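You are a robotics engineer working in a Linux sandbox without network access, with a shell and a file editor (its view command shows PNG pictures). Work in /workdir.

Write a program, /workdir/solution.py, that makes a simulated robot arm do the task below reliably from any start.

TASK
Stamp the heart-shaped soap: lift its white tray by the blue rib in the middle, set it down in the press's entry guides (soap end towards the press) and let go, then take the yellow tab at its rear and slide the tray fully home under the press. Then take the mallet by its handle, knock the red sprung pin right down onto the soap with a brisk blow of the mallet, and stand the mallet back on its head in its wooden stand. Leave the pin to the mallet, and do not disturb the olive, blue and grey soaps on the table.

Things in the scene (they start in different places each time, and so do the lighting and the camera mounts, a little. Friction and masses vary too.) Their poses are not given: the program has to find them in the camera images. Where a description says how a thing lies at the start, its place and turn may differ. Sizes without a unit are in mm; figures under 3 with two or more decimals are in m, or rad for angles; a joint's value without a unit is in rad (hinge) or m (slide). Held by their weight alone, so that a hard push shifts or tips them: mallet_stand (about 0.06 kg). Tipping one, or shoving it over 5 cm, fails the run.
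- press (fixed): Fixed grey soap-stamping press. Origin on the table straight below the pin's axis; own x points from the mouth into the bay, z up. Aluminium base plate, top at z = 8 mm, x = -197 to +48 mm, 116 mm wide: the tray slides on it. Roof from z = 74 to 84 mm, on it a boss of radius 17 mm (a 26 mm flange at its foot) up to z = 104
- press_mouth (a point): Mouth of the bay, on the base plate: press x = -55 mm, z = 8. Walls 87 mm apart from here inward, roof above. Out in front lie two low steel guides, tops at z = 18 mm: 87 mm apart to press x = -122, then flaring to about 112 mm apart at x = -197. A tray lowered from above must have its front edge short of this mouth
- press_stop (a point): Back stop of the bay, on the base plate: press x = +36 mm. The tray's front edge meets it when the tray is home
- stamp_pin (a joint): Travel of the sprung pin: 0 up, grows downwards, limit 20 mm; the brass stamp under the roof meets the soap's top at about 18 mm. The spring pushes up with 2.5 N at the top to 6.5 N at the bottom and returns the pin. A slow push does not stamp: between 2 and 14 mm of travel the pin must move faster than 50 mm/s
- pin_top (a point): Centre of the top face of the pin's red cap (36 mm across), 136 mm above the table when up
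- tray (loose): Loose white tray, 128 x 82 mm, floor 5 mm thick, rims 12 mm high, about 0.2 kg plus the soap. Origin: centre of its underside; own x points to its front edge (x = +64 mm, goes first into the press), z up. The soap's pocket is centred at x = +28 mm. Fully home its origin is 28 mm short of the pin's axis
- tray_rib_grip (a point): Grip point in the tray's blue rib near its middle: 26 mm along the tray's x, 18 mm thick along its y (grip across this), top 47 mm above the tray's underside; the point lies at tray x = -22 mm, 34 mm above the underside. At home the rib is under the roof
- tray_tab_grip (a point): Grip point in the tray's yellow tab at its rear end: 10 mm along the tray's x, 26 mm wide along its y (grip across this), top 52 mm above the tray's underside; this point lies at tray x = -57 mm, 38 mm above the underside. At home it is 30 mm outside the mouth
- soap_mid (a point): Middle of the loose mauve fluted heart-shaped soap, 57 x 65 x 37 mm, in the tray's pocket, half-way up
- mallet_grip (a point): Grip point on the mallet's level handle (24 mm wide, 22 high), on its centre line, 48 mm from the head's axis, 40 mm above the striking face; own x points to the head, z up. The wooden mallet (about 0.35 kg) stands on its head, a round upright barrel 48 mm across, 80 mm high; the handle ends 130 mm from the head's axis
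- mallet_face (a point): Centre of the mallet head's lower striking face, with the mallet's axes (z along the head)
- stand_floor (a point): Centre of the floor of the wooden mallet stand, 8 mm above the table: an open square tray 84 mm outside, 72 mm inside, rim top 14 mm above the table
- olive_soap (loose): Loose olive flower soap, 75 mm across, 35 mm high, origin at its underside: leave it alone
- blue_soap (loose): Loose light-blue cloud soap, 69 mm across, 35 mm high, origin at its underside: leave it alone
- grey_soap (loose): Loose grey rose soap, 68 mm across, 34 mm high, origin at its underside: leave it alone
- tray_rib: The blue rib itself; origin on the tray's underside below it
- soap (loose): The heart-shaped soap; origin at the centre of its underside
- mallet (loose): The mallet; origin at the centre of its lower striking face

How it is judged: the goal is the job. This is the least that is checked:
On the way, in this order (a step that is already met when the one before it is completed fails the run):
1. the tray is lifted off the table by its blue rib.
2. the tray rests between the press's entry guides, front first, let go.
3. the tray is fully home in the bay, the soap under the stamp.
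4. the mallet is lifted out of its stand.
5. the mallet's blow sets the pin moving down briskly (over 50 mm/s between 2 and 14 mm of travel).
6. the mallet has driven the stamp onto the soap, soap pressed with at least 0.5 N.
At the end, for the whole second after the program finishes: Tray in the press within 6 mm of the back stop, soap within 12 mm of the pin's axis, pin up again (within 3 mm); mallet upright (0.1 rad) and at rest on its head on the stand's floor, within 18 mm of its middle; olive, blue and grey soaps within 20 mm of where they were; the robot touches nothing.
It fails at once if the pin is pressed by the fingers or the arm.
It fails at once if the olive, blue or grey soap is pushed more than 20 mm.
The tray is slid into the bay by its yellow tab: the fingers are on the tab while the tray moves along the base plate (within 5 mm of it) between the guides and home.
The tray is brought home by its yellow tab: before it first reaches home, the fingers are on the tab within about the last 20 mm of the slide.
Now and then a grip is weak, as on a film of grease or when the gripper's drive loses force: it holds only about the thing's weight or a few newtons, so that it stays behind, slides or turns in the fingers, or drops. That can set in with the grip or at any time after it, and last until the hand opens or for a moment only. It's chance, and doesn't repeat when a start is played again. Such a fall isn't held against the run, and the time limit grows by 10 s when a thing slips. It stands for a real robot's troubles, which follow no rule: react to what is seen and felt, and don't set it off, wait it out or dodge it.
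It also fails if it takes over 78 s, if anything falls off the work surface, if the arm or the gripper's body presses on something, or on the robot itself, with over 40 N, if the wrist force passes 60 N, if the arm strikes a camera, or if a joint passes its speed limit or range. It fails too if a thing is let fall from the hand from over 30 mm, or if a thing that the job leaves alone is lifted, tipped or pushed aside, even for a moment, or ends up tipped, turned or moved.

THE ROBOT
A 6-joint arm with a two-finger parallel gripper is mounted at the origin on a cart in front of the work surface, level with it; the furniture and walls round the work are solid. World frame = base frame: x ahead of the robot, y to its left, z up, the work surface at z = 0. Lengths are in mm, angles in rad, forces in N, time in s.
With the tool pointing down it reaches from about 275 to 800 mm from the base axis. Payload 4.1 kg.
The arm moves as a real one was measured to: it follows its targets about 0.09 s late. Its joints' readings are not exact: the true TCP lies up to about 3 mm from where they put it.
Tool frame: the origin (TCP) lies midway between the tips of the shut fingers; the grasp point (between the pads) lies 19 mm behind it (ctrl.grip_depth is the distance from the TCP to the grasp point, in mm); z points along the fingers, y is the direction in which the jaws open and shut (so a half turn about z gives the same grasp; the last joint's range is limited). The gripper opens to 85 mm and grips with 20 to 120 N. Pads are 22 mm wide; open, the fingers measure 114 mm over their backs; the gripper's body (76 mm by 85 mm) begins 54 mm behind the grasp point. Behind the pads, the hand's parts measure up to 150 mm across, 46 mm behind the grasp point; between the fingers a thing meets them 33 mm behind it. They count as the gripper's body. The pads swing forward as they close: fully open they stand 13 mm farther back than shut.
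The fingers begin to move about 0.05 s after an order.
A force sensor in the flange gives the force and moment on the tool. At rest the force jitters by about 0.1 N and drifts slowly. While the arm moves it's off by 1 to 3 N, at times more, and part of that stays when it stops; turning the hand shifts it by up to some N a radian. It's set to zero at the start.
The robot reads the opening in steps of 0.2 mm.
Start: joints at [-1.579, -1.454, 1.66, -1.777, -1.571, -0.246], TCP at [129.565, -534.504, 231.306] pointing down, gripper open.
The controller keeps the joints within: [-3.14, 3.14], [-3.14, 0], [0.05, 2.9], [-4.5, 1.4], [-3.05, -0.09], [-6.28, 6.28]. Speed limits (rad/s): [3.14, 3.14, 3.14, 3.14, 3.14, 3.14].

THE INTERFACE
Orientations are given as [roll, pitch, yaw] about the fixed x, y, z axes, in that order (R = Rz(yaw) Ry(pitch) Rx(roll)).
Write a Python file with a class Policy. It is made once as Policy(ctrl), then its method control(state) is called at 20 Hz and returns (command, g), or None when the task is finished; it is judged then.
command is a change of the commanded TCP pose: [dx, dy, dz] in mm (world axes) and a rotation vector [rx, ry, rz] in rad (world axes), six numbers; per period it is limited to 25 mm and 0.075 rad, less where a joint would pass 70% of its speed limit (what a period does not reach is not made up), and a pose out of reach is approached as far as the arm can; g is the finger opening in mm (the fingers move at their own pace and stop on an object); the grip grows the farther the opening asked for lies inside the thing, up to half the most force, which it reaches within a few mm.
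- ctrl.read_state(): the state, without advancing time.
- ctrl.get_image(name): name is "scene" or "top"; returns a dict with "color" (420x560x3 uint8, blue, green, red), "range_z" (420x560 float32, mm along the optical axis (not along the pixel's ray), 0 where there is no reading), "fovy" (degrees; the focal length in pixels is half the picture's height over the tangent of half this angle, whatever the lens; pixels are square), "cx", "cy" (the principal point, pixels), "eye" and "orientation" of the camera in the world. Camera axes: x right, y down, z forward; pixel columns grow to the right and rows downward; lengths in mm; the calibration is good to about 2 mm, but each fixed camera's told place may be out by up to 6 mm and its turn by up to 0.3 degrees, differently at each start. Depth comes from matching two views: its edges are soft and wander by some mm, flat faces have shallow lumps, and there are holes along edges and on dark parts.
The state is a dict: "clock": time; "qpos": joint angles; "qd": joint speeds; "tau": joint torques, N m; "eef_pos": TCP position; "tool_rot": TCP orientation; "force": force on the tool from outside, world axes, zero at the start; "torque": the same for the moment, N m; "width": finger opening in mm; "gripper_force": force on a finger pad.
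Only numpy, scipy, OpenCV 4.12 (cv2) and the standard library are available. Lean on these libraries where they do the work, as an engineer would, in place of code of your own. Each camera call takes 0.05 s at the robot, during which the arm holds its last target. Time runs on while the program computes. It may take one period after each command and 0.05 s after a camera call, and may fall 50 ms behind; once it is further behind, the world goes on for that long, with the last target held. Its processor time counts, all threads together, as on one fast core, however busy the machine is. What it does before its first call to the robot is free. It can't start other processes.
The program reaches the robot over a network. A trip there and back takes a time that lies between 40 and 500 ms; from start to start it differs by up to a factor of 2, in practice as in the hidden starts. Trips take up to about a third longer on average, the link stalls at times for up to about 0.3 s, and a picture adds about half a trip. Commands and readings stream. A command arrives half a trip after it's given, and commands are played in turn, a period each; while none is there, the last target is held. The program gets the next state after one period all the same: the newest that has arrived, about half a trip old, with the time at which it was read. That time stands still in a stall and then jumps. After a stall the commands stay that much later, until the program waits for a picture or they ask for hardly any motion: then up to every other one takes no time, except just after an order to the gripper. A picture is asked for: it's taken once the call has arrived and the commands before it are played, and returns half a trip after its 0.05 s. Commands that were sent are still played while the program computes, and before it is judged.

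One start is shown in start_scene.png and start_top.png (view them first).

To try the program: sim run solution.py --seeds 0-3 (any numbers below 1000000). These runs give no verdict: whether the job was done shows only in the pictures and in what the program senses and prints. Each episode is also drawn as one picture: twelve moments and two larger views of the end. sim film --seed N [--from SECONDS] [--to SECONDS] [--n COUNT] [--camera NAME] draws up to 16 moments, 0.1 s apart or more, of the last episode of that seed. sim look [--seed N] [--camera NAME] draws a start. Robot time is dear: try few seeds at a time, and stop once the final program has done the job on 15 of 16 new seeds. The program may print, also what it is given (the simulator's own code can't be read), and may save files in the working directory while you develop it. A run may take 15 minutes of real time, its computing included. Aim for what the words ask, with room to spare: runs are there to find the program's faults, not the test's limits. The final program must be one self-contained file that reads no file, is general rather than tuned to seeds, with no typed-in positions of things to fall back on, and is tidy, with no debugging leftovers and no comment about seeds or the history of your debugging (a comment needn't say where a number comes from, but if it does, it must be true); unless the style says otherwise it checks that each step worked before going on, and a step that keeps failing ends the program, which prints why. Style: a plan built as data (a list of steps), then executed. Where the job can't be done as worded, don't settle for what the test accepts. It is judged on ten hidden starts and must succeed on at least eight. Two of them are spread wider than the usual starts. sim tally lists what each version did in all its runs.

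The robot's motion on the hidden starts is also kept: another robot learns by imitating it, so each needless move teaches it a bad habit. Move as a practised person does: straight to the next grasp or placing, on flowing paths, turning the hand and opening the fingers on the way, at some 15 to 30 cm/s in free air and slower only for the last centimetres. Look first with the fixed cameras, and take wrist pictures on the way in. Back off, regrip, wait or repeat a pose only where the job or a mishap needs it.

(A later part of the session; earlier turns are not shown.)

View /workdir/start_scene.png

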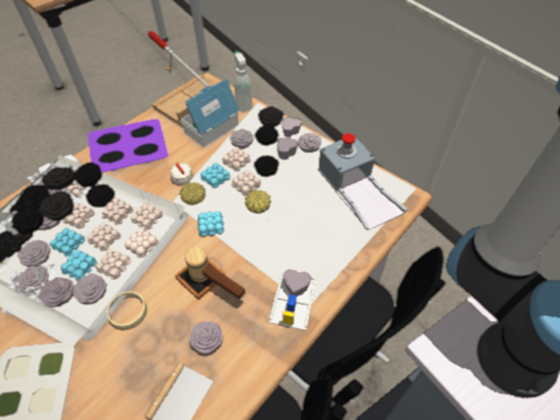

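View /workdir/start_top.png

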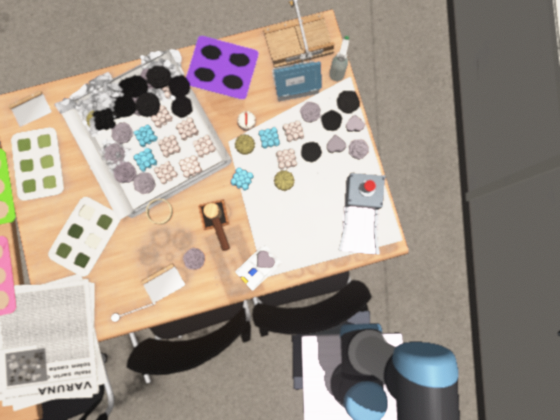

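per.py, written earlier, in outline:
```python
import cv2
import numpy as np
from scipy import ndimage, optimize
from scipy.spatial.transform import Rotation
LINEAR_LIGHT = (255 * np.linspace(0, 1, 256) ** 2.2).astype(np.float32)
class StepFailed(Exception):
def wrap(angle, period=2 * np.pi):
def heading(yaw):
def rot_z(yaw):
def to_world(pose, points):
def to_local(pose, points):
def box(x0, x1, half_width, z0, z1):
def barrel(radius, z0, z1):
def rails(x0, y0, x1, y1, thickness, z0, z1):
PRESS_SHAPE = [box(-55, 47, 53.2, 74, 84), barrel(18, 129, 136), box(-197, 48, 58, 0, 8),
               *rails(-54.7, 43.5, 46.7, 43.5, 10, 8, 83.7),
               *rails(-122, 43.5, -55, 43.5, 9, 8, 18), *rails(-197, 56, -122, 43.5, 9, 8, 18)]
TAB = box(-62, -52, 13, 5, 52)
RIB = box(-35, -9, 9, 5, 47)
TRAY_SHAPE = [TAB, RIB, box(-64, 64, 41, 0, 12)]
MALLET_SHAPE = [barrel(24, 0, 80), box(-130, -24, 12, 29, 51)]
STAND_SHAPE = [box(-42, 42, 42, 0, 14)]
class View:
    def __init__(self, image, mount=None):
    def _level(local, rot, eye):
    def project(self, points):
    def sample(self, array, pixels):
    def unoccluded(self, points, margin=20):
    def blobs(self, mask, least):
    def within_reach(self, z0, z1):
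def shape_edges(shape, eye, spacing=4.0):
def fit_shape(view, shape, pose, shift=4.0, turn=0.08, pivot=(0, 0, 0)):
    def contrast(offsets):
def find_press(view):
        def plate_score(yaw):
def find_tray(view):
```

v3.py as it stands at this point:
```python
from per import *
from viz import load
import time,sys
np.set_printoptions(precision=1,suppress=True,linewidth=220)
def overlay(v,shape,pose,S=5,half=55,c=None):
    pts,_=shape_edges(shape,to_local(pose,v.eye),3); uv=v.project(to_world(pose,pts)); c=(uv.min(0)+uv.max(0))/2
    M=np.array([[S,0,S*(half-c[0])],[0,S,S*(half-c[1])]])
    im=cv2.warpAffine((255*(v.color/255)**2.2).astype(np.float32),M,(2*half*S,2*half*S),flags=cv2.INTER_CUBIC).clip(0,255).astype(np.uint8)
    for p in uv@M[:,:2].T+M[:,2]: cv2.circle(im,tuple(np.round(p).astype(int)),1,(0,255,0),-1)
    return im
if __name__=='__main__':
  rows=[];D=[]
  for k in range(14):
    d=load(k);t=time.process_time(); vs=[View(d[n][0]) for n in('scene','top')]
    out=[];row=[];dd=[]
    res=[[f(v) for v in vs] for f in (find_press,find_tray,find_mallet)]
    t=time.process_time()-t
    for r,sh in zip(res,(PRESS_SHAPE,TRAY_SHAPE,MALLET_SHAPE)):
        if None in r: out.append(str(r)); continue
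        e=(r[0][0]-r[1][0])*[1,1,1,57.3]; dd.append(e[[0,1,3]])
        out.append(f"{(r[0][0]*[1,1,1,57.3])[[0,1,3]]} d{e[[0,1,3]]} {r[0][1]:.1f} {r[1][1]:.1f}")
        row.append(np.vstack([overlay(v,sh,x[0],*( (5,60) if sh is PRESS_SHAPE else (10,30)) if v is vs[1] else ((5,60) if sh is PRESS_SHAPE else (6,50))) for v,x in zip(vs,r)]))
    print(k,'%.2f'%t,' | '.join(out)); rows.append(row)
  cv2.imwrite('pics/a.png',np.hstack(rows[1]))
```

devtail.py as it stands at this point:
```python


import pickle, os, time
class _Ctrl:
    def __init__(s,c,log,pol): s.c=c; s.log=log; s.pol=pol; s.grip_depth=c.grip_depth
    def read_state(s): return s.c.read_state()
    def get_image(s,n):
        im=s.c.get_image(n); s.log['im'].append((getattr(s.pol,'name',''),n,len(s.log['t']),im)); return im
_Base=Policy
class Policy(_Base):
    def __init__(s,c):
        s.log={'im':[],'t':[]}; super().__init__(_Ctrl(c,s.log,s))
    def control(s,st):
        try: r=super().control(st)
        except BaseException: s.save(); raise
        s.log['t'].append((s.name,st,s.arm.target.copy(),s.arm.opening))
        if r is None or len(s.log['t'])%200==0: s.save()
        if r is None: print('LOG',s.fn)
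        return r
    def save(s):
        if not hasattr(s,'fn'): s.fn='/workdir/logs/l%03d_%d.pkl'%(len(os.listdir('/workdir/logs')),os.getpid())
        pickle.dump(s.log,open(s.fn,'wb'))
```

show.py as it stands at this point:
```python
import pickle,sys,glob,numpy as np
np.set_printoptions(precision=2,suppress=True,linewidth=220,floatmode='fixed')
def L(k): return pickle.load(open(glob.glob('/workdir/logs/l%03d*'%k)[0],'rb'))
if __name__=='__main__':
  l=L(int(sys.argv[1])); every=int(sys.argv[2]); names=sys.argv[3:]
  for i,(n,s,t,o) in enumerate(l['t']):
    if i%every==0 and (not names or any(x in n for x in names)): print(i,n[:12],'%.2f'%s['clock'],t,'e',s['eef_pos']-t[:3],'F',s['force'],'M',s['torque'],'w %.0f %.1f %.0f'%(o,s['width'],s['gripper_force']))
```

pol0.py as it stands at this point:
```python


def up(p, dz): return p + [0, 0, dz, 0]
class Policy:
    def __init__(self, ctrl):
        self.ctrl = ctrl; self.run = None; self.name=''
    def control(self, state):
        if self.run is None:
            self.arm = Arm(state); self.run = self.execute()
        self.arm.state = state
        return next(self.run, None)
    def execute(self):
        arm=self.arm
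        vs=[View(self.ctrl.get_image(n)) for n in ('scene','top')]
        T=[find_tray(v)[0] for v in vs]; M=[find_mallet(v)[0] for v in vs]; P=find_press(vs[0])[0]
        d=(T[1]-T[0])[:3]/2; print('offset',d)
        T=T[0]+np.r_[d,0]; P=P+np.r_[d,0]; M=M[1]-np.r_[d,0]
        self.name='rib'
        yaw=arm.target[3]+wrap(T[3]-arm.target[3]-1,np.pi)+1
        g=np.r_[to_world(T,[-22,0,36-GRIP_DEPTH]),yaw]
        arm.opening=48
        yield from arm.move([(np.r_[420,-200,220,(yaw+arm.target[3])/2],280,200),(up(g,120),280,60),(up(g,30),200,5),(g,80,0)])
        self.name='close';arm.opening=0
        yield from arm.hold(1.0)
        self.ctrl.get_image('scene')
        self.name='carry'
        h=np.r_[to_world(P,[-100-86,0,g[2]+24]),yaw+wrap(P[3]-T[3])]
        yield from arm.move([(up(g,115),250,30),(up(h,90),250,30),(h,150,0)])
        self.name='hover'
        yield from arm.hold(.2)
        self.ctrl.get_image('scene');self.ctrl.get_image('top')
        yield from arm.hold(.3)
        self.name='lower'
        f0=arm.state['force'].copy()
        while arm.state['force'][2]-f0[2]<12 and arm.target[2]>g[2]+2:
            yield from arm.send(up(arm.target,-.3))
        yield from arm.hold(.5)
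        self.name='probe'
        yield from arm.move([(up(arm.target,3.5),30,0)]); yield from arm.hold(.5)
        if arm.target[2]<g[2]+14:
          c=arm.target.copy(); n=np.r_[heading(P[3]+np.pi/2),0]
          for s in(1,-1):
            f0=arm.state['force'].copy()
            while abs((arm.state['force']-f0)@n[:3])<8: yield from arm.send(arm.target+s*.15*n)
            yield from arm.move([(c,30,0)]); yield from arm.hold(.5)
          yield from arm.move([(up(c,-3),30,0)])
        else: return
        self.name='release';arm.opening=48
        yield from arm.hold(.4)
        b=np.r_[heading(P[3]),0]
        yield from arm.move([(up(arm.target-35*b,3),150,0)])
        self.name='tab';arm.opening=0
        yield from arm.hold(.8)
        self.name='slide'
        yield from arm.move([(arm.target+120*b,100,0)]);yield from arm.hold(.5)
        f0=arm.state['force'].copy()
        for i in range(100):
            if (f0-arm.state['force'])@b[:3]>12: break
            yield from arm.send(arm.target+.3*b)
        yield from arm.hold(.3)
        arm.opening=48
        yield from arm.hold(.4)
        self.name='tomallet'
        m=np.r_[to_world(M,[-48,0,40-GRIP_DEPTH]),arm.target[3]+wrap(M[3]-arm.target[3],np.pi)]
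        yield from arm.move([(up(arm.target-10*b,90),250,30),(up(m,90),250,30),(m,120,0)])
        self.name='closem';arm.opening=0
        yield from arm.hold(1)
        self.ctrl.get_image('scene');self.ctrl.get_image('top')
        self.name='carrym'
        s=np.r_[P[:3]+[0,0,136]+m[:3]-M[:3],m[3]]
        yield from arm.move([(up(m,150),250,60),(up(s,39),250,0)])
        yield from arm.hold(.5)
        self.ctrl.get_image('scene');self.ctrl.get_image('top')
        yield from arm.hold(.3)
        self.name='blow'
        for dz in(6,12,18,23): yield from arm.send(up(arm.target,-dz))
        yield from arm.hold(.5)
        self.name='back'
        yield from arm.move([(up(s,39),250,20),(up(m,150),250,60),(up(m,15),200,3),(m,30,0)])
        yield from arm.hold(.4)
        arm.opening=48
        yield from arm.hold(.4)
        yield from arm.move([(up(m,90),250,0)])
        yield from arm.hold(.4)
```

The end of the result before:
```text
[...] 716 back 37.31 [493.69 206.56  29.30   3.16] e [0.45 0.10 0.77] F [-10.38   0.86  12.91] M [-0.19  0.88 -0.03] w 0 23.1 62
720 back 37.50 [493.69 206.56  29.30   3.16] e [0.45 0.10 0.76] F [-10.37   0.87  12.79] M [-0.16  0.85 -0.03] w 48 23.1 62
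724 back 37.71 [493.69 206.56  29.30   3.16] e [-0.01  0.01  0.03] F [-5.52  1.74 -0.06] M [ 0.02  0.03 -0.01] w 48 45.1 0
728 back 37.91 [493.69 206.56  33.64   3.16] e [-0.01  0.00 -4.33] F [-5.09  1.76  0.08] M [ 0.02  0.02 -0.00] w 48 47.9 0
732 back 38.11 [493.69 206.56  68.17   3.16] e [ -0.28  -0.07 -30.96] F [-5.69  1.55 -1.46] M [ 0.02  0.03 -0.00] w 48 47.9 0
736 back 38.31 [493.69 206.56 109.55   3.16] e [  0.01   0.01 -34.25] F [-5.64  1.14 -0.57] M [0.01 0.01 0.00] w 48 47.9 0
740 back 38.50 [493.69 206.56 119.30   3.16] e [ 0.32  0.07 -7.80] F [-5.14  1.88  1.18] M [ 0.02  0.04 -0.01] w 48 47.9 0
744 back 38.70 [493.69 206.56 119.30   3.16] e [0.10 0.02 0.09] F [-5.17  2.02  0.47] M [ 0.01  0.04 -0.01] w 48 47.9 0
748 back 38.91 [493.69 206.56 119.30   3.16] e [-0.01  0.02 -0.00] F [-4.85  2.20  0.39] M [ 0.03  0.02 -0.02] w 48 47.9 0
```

```bash
cd /workdir; python3 show.py 0 4 lower probe release tab| cut -c1-150; python3 show.py 1 1 blow; cat > v7.py <<'E'
from per import *
from show import L
from v3 import overlay
row=[]
for k in(0,1):
  l=L(k); v0=View(l['im'][0][3]); t0=View(l['im'][1][3]); P=find_press(v0)[0]
  r=[]
  for name,n,i,im in l['im'][2:5]:
    v=View(im,(v0.rot,v0.eye) if n=='scene' else (t0.rot,t0.eye))
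    c=v.project(l['t'][i][2][:3]+[0,0,20]); S=6;half=50
    M=np.array([[S,0,S*(half-c[0])],[0,S,S*(half-c[1])]])
    r.append(cv2.warpAffine(im['color'],M,(600,600),flags=cv2.INTER_CUBIC))
  row.append(np.hstack(r))
cv2.imwrite('pics/a.png',np.vstack(row))
E
python3 v7.py; sim film --seed 0 --from 24 --to 27.5 --n 8
```

View /workdir/pics/a.png

View /workdir/pics/film_16_0.png

```text
192 lower 10.79 [437.80  50.26  40.40  -0.19] e [-0.19  0.02  0.71] F [-5.64 -1.67 -2.81] M [-0.03  0.24  0.05] w 0 17.2 61
196 lower 10.99 [437.80  50.26  39.20  -0.19] e [-0.21  0.03  0.93] F [-5.62 -1.36 -3.27] M [-0.02  0.25  0.04] w 0 17.2 61
200 lower 11.19 [437.80  50.26  38.00  -0.19] e [-0.21  0.03  0.92] F [-6.04 -1.76 -3.39] M [-0.06  0.27  0.02] w 0 17.2 61
204 lower 11.39 [437.80  50.26  36.80  -0.19] e [-0.22  0.03  0.92] F [-6.28 -2.02 -3.24] M [-0.04  0.28  0.05] w 0 17.2 61
208 lower 11.59 [437.80  50.26  35.60  -0.19] e [-0.20  0.02  0.94] F [-6.02 -1.63 -3.06] M [-0.04  0.26  0.04] w 0 17.2 61
212 lower 11.79 [437.80  50.26  34.40  -0.19] e [-0.22  0.03  0.93] F [-5.46 -1.95 -3.70] M [-0.03  0.25  0.04] w 0 17.2 61
216 lower 11.99 [437.80  50.26  33.20  -0.19] e [-0.21  0.03  0.93] F [-5.19 -1.86 -3.31] M [-0.05  0.25  0.04] w 0 17.2 61
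220 lower 12.19 [437.80  50.26  32.00  -0.19] e [-0.22  0.03  0.96] F [-5.37 -2.05 -3.57] M [-0.05  0.26  0.05] w 0 17.2 61
224 lower 12.38 [437.80  50.26  30.80  -0.19] e [-0.19  0.03  1.04] F [-6.03 -1.45 -2.90] M [-0.05  0.25  0.05] w 0 17.2 61
228 lower 12.58 [437.80  50.26  29.60  -0.19] e [-0.22  0.03  1.02] F [-5.32 -1.58 -3.10] M [-0.03  0.26  0.04] w 0 17.2 61
232 lower 12.79 [437.80  50.26  28.40  -0.19] e [-0.21  0.04  0.98] F [-5.27 -1.25 -3.12] M [-0.03  0.24  0.03] w 0 17.2 61
236 lower 12.99 [437.80  50.26  27.20  -0.19] e [-0.21  0.04  0.98] F [-5.28 -2.22 -2.64] M [-0.06  0.25  0.03] w 0 17.2 61
240 lower 13.18 [437.80  50.26  26.00  -0.19] e [-0.20  0.02  1.03] F [-5.44 -1.79 -2.75] M [-0.05  0.24  0.04] w 0 17.2 61
244 lower 13.39 [437.80  50.26  24.80  -0.19] e [-0.21  0.03  0.98] F [-5.69 -2.30 -2.70] M [-0.05  0.27  0.05] w 0 17.2 61
248 lower 13.58 [437.80  50.26  23.60  -0.19] e [ 0.21 -0.03  1.40] F [-8.47 -1.60  9.04] M [0.09 0.55 0.05] w 0 17.2 62
252 lower 13.78 [437.80  50.26  23.60  -0.19] e [ 1.04 -0.15  1.24] F [-12.49  -0.92  28.19] M [0.30 1.87 0.04] w 0 17.2 65
256 lower 13.98 [437.80  50.26  23.60  -0.19] e [ 1.10 -0.17  1.26] F [-12.35  -1.19  27.67] M [0.29 1.86 0.03] w 0 17.2 65
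260 probe 14.19 [437.80  50.26  25.35  -0.19] e [ 1.10 -0.17 -0.49] F [-12.40  -1.33  27.60] M [0.29 1.85 0.02] w 0 17.2 65
264 probe 14.39 [437.80  50.26  27.10  -0.19] e [ 0.02 -0.02 -1.50] F [-6.00 -2.38 -3.47] M [-0.05  0.33  0.05] w 0 17.2 61
268 probe 14.59 [437.80  50.26  27.10  -0.19] e [-0.15  0.02 -0.15] F [-5.71 -2.28 -3.48] M [-0.07  0.27  0.03] w 0 17.2 61
272 probe 14.79 [437.80  50.26  27.10  -0.19] e [-0.22  0.03 -0.19] F [-5.79 -2.57 -3.38] M [-0.05  0.26  0.05] w 0 17.2 61
276 probe 14.99 [437.92  50.85  27.10  -0.19] e [-0.33 -0.45 -0.19] F [-5.48 -2.42 -3.28] M [-0.06  0.26  0.03] w 0 17.2 61
280 probe 15.19 [438.03  51.44  27.10  -0.19] e [-0.34 -0.53 -0.20] F [-5.84 -2.31 -3.05] M [-0.05  0.27  0.03] w 0 17.2 61
284 probe 15.39 [438.15  52.03  27.10  -0.19] e [-0.31 -0.55 -0.20] F [-6.00 -2.81 -3.23] M [-0.08  0.27  0.03] w 0 17.2 61
288 probe 15.59 [438.27  52.61  27.10  -0.19] e [-0.32 -0.54 -0.18] F [-6.13 -2.94 -3.12] M [-0.08  0.26  0.03] w 0 17.2 61
292 probe 15.79 [438.38  53.20  27.10  -0.19] e [-0.32 -0.54 -0.18] F [-5.33 -2.32 -3.62] M [-0.06  0.25  0.07] w 0 17.2 61
296 probe 15.98 [438.50  53.79  27.10  -0.19] e [-0.33 -0.57 -0.19] F [-5.67 -1.88 -3.50] M [-0.05  0.26  0.05] w 0 17.2 61
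300 probe 16.18 [438.62  54.38  27.10  -0.19] e [-0.34 -0.56 -0.20] F [-5.93 -2.24 -3.41] M [-0.04  0.27  0.04] w 0 17.2 61
304 probe 16.39 [438.73  54.97  27.10  -0.19] e [-0.32 -0.56 -0.18] F [-6.24 -2.25 -3.05] M [-0.07  0.29  0.04] w 0 17.2 61
308 probe 16.59 [438.85  55.56  27.10  -0.19] e [-0.36 -0.68 -0.20] F [-6.08 -2.71 -3.41] M [-0.17  0.33  0.00] w 0 17.2 61
312 probe 16.79 [438.96  56.15  27.10  -0.19] e [-0.44 -0.97 -0.22] F [-7.25 -5.30 -3.55] M [-0.93  0.59 -0.15] w 0 17.2 61
316 probe 16.99 [439.08  56.74  27.10  -0.19] e [-0.50 -1.25 -0.23] F [-8.16 -8.37 -2.70] M [-1.73  0.91 -0.34] w 0 17.2 61
320 probe 17.18 [439.01  56.36  27.10  -0.19] e [-0.37 -0.57 -0.24] F [ -9.43 -10.84  -2.37] M [-2.48  1.21 -0.53] w 0 17.2 61
324 probe 17.39 [437.96  51.08  27.10  -0.19] e [ 0.71  4.79 -0.25] F [ -8.15 -11.68  -3.15] M [-2.65  1.00 -0.58] w 0 17.2 61
328 probe 17.59 [437.80  50.26  27.10  -0.19] e [ 0.23  2.25 -0.20] F [-6.25 -1.88 -4.33] M [-0.07  0.28  0.05] w 0 17.2 61
332 probe 17.79 [437.80  50.26  27.10  -0.19] e [-0.20  0.03 -0.18] F [-6.49 -1.72 -3.91] M [-0.04  0.29  0.03] w 0 17.2 61
336 probe 17.98 [437.77  50.11  27.10  -0.19] e [-0.18  0.18 -0.18] F [-6.43 -1.61 -3.90] M [-0.04  0.27  0.06] w 0 17.2 61
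340 probe 18.18 [437.66  49.52  27.10  -0.19] e [-0.10  0.64 -0.20] F [-6.26 -1.77 -4.02] M [-0.04  0.27  0.06] w 0 17.2 61
344 probe 18.39 [437.54  48.94  27.10  -0.19] e [-0.09  0.77 -0.19] F [-6.21 -0.32 -3.43] M [0.48 0.24 0.16] w 0 17.2 61
348 probe 18.59 [437.42  48.35  27.10  -0.19] e [-0.10  1.06 -0.21] F [-6.07  2.83 -2.54] M [1.29 0.19 0.35] w 0 17.2 61
352 probe 18.79 [437.31  47.76  27.10  -0.19] e [-0.09  1.33 -0.19] F [-5.90  5.60 -2.61] M [2.07 0.18 0.52] w 0 17.2 61
356 probe 18.99 [437.80  50.26  27.10  -0.19] e [-0.73 -1.48 -0.22] F [-5.77  7.89 -2.33] M [2.80 0.13 0.68] w 0 17.2 62
360 probe 19.18 [437.80  50.26  27.10  -0.19] e [-0.28 -0.20 -0.19] F [-6.14 -1.90 -3.32] M [-0.01  0.27  0.06] w 0 17.2 61
364 probe 19.39 [437.80  50.26  27.10  -0.19] e [-0.21  0.03 -0.19] F [-5.84 -1.55 -3.40] M [-0.04  0.28  0.06] w 0 17.2 61
368 probe 19.59 [437.80  50.26  24.93  -0.19] e [-0.22  0.03  1.96] F [-5.93 -1.73 -3.61] M [-0.02  0.27  0.07] w 0 17.2 61
372 release 19.79 [437.80  50.26  24.10  -0.19] e [-0.08  0.02  0.93] F [-10.78  -1.32  13.29] M [0.16 0.95 0.05] w 48 17.2 63
376 release 19.99 [437.80  50.26  24.10  -0.19] e [-0.00 -0.00  0.00] F [-5.62 -1.80  0.01] M [-0.05  0.20  0.03] w 48 41.7 0
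380 release 20.18 [429.95  51.81  24.79  -0.19] e [ 7.87 -1.56 -0.67] F [-5.76 -1.76 -0.11] M [-0.06  0.22  0.04] w 48 47.9 0
384 release 20.39 [406.96  56.35  26.79  -0.19] e [22.66 -4.53 -1.99] F [-4.46 -2.06  0.36] M [-0.08  0.09  0.04] w 48 47.9 0
388 tab 20.58 [403.46  57.04  27.10  -0.19] e [ 5.05 -0.97 -0.45] F [-5.83 -1.39  0.08] M [-0.02  0.28  0.04] w 0 47.9 0
392 tab 20.79 [403.46  57.04  27.10  -0.19] e [0.04 0.00 0.04] F [-5.25 -1.97 -0.34] M [-0.05  0.19  0.04] w 0 30.9 0
396 tab 20.99 [403.46  57.04  27.10  -0.19] e [ 0.17 -0.02  0.17] F [-6.43 -1.87  3.91] M [0.03 0.42 0.05] w 0 25.0 59
651 blow 34.05 [591.62  51.28 190.30   3.16] e [-0.23  0.02  5.60] F [-5.75  1.60 -3.61] M [ 0.02  0.16 -0.00] w 0 23.1 59
652 blow 34.11 [591.62  51.28 178.30   3.16] e [-0.22  0.03 17.59] F [-5.91  1.92 -3.87] M [ 0.01  0.15 -0.00] w 0 23.1 59
653 blow 34.16 [591.62  51.28 160.30   3.16] e [-0.11  0.03 34.96] F [-6.05  1.82 -1.22] M [0.04 0.15 0.02] w 0 23.1 59
654 blow 34.21 [591.62  51.28 137.30   3.16] e [ 0.27 -0.00 54.01] F [-5.75  1.25  0.80] M [ 0.02  0.12 -0.00] w 0 23.1 59
655 blow 34.26 [591.62  51.28 137.30   3.16] e [ 0.57 -0.05 44.52] F [-6.00  1.38  1.65] M [ 0.02  0.12 -0.01] w 0 23.1 59
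656 blow 34.31 [591.62  51.28 137.30   3.16] e [ 0.78 -0.07 29.15] F [-6.40  1.13  0.36] M [0.02 0.13 0.01] w 0 23.1 59
657 blow 34.35 [591.62  51.28 137.30   3.16] e [ 0.58 -0.03 13.97] F [-3.67  0.55 -5.69] M [-0.04 -0.41 -0.00] w 0 23.1 60
658 blow 34.40 [591.62  51.28 137.30   3.16] e [-0.50  0.03  3.30] F [-12.11   1.74  13.71] M [ 0.03  0.53 -0.01] w 0 23.1 63
659 blow 34.46 [591.62  51.28 137.30   3.16] e [ 0.70 -0.10  2.28] F [-13.73   1.93  30.82] M [0.22 1.33 0.03] w 0 23.1 64
660 blow 34.51 [591.62  51.28 137.30   3.16] e [ 1.01 -0.11  2.33] F [-13.70   1.90  29.06] M [0.18 1.40 0.03] w 0 23.1 64
661 blow 34.56 [591.62  51.28 137.30   3.16] e [ 1.06 -0.10  2.38] F [-13.53   1.67  27.93] M [0.16 1.33 0.00] w 0 23.1 64
662 blow 34.61 [591.62  51.28 137.30   3.16] e [ 1.05 -0.08  2.38] F [-13.30   1.67  27.40] M [0.17 1.31 0.03] w 0 23.1 64
663 blow 34.65 [591.62  51.28 137.30   3.16] e [ 1.05 -0.09  2.37] F [-13.18   1.70  27.50] M [0.18 1.27 0.02] w 0 23.1 64
664 blow 34.71 [591.62  51.28 137.30   3.16] e [ 1.07 -0.11  2.41] F [-13.39   1.55  27.08] M [0.17 1.27 0.01] w 0 23.1 64
picture: /workdir/pics/part_0_0.png
```

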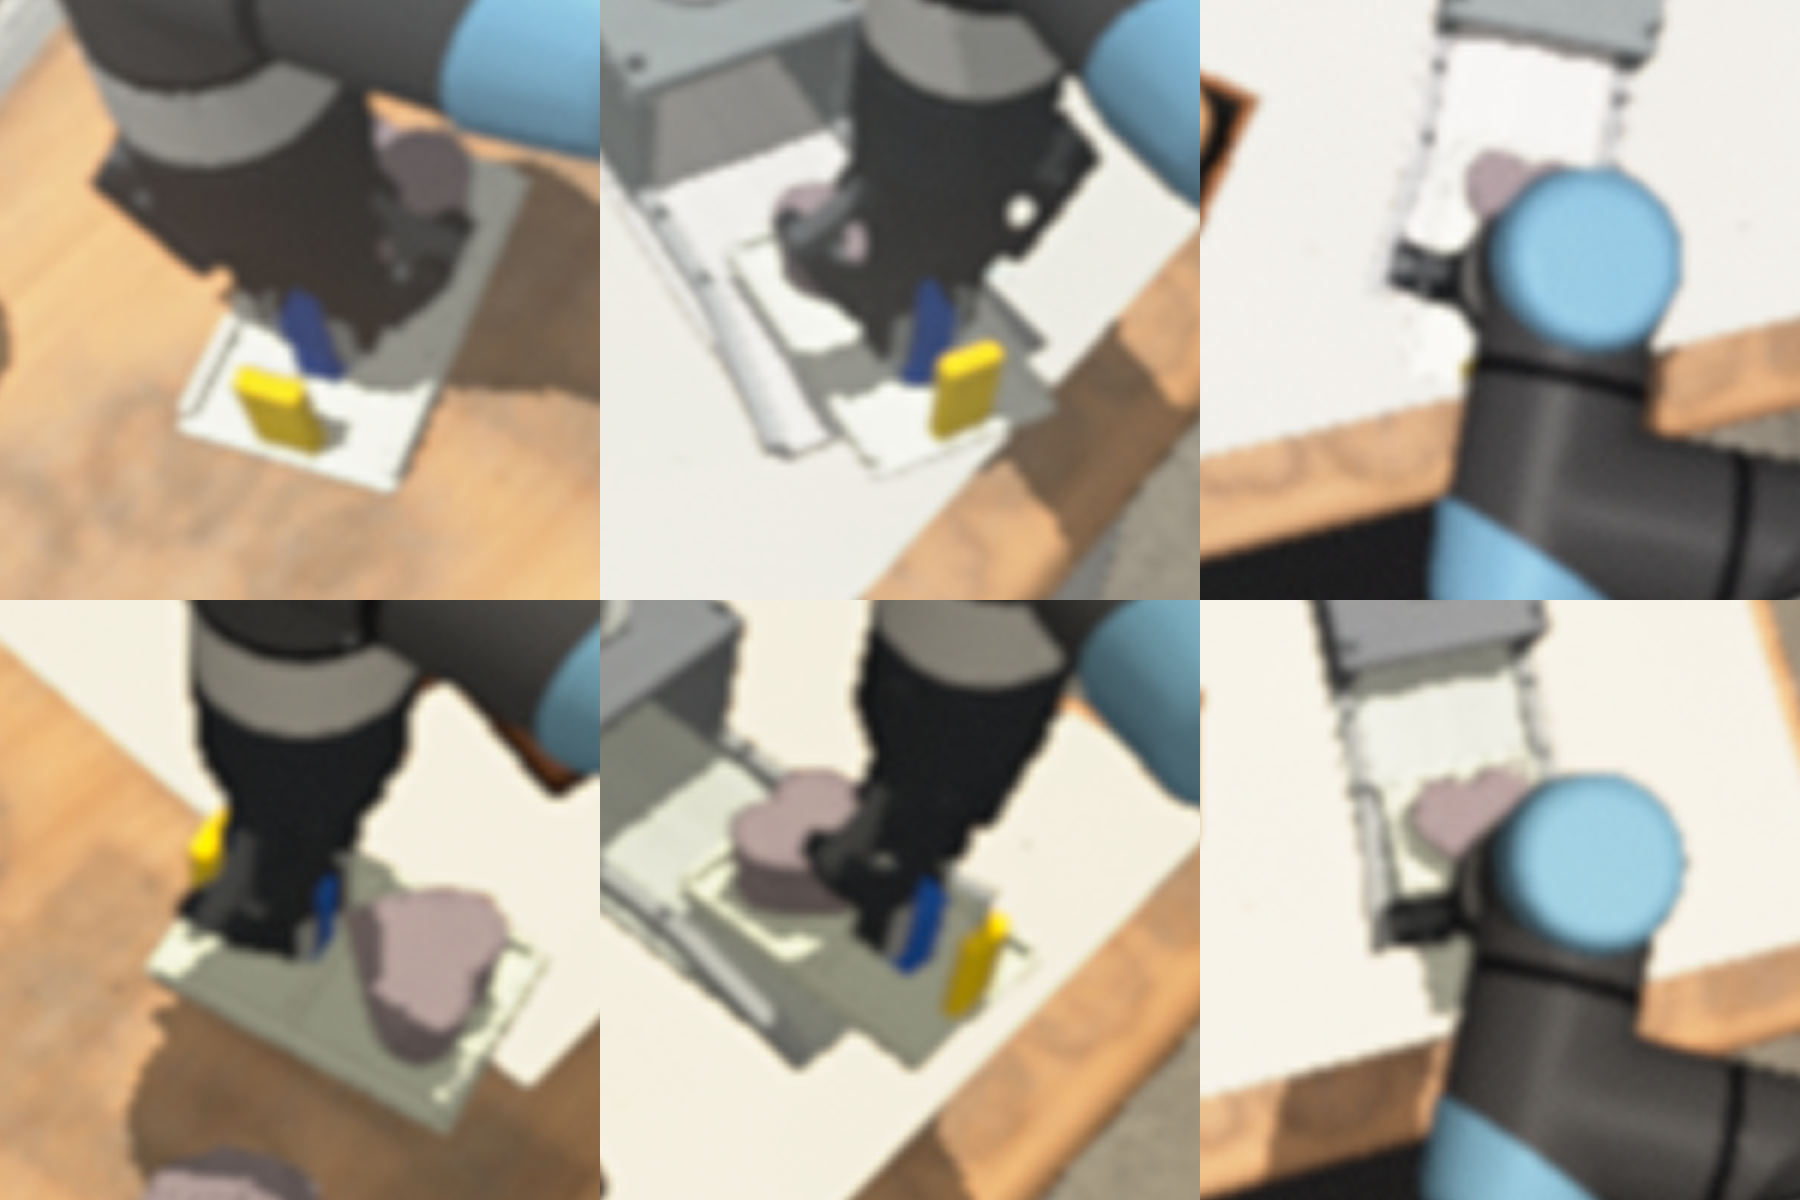

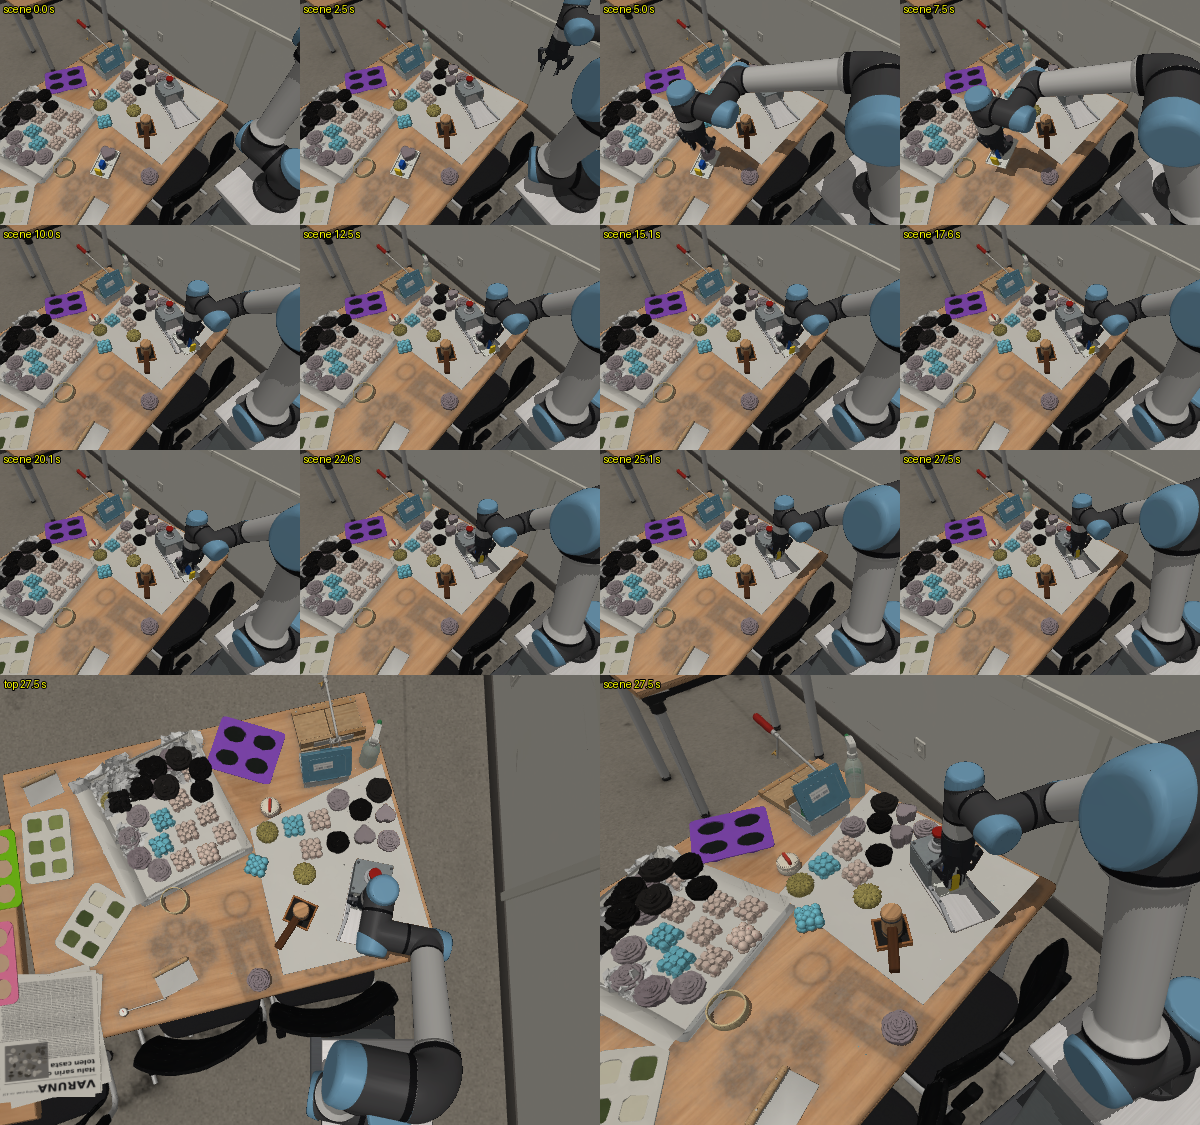

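```bash
cd /workdir; cat > devtail.py <<'E'


import pickle, os, time
class _Ctrl:
    def __init__(s,c,pol): s.c=c; s.pol=pol; s.grip_depth=c.grip_depth
    def read_state(s): return s.c.read_state()
    def get_image(s,n):
        im=s.c.get_image(n); s.pol.put('im',(getattr(s.pol,'name',''),n,s.pol.n,im)); return im
_Base=Policy
class Policy(_Base):
    def __init__(s,c):
        s.n=0; fn='/workdir/logs/l%03d_%d.pkl'%(len(os.listdir('/workdir/logs')),os.getpid()); s.f=open(fn,'wb'); print('LOG',fn)
        super().__init__(_Ctrl(c,s))
    def put(s,k,x): pickle.dump((k,x),s.f); s.f.flush()
    def control(s,st):
        r=super().control(st); s.n+=1
        s.put('t',(s.name,st,s.arm.target.copy(),s.arm.opening))
        return r
E
python3 - <<'E'
s=open('show.py').read()
s=s.replace("def L(k): return pickle.load(open(glob.glob('/workdir/logs/l%03d*'%k)[0],'rb'))","""def L(k):
    f=open(sorted(glob.glob('/workdir/logs/l%s*'%str(k).zfill(3)))[0],'rb'); l={'im':[],'t':[]}
    while True:
        try: x=pickle.load(f)
        except Exception: return l
        if isinstance(x,dict): return x
        l[x[0]].append(x[1])""").replace("L(int(sys.argv[1]))","L(sys.argv[1])")
open('show.py','w').write(s)
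s=open('pol0.py').read()
s=s.replace("""        self.name='tab';arm.opening=0
        yield from arm.hold(.8)
""","""        self.name='tab'
        for o in (27,26,25.5,25,24.5,24,23,22,25):
            arm.opening=o
            yield from arm.hold(.4)
""")
s=s.replace("arm.target+120*b,100","arm.target+132*b,100").replace("""        for i in range(100):
            if (f0-arm.state['force'])@b[:3]>12: break
            yield from arm.send(arm.target+.3*b)
""","""        self.name='stop'
        for i in range(100):
            if (f0-arm.state['force'])@b[:3]>25: break
            yield from arm.send(arm.target+.15*b)
""")
s=s.replace("f0[2]<12 and","f0[2]<5 and").replace("arm.send(up(arm.target,-.3))","arm.send(up(arm.target,-.2 if arm.target[2]<g[2]+11 else -.4))").replace("@n[:3])<8","@n[:3])<4")
s=s.replace("(6,12,18,23)","(6,12,18,22)")
open('pol0.py','w').write(s)
E
cat per.py mot.py pol0.py devtail.py > dev.py; sim run dev.py --seeds 2-5; ls logs
```

```text
seed 2: ran (42.08 s, 0.2 s of it while the program computed)
  peaks (forces smoothed over 0.04 s; joint_speed as a share of its limit): {'wrist_N': 45.99, 'joint_speed': 0.33}
  printed:
    LOG /workdir/logs/l005_1359.pkl
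    offset [ 3.11156098 -0.68605757  0.        ]
seed 3: ran (40.05 s, 0.3 s of it while the program computed)
  peaks (forces smoothed over 0.04 s; joint_speed as a share of its limit): {'wrist_N': 49.33, 'joint_speed': 0.31}
  printed:
    LOG /workdir/logs/l002_1362.pkl
    offset [ 1.58558187 -3.96595503  0.        ]
seed 4: ran (45.16 s, 0.17 s of it while the program computed)
  peaks (forces smoothed over 0.04 s; joint_speed as a share of its limit): {'wrist_N': 47.25, 'joint_speed': 0.41}
  printed:
    LOG /workdir/logs/l003_1366.pkl
    offset [-0.82352924 -0.74574001  0.        ]
seed 5: ran (38.8 s, 0.17 s of it while the program computed)
  peaks (forces smoothed over 0.04 s; joint_speed as a share of its limit): {'wrist_N': 46.19, 'joint_speed': 0.33}
  printed:
    LOG /workdir/logs/l004_1364.pkl
    offset [-0.86914508 -1.69771034  0.        ]
seed 2 drawn, picture: /workdir/pics/film_20_2.png
seed 3 drawn, picture: /workdir/pics/film_20_3.png
seed 4 drawn, picture: /workdir/pics/film_20_4.png
seed 5 drawn, picture: /workdir/pics/film_20_5.png
4 run
l000_1233.pkl
l001_1232.pkl
l002_1362.pkl
l003_1366.pkl
l004_1364.pkl
l005_1359.pkl
```

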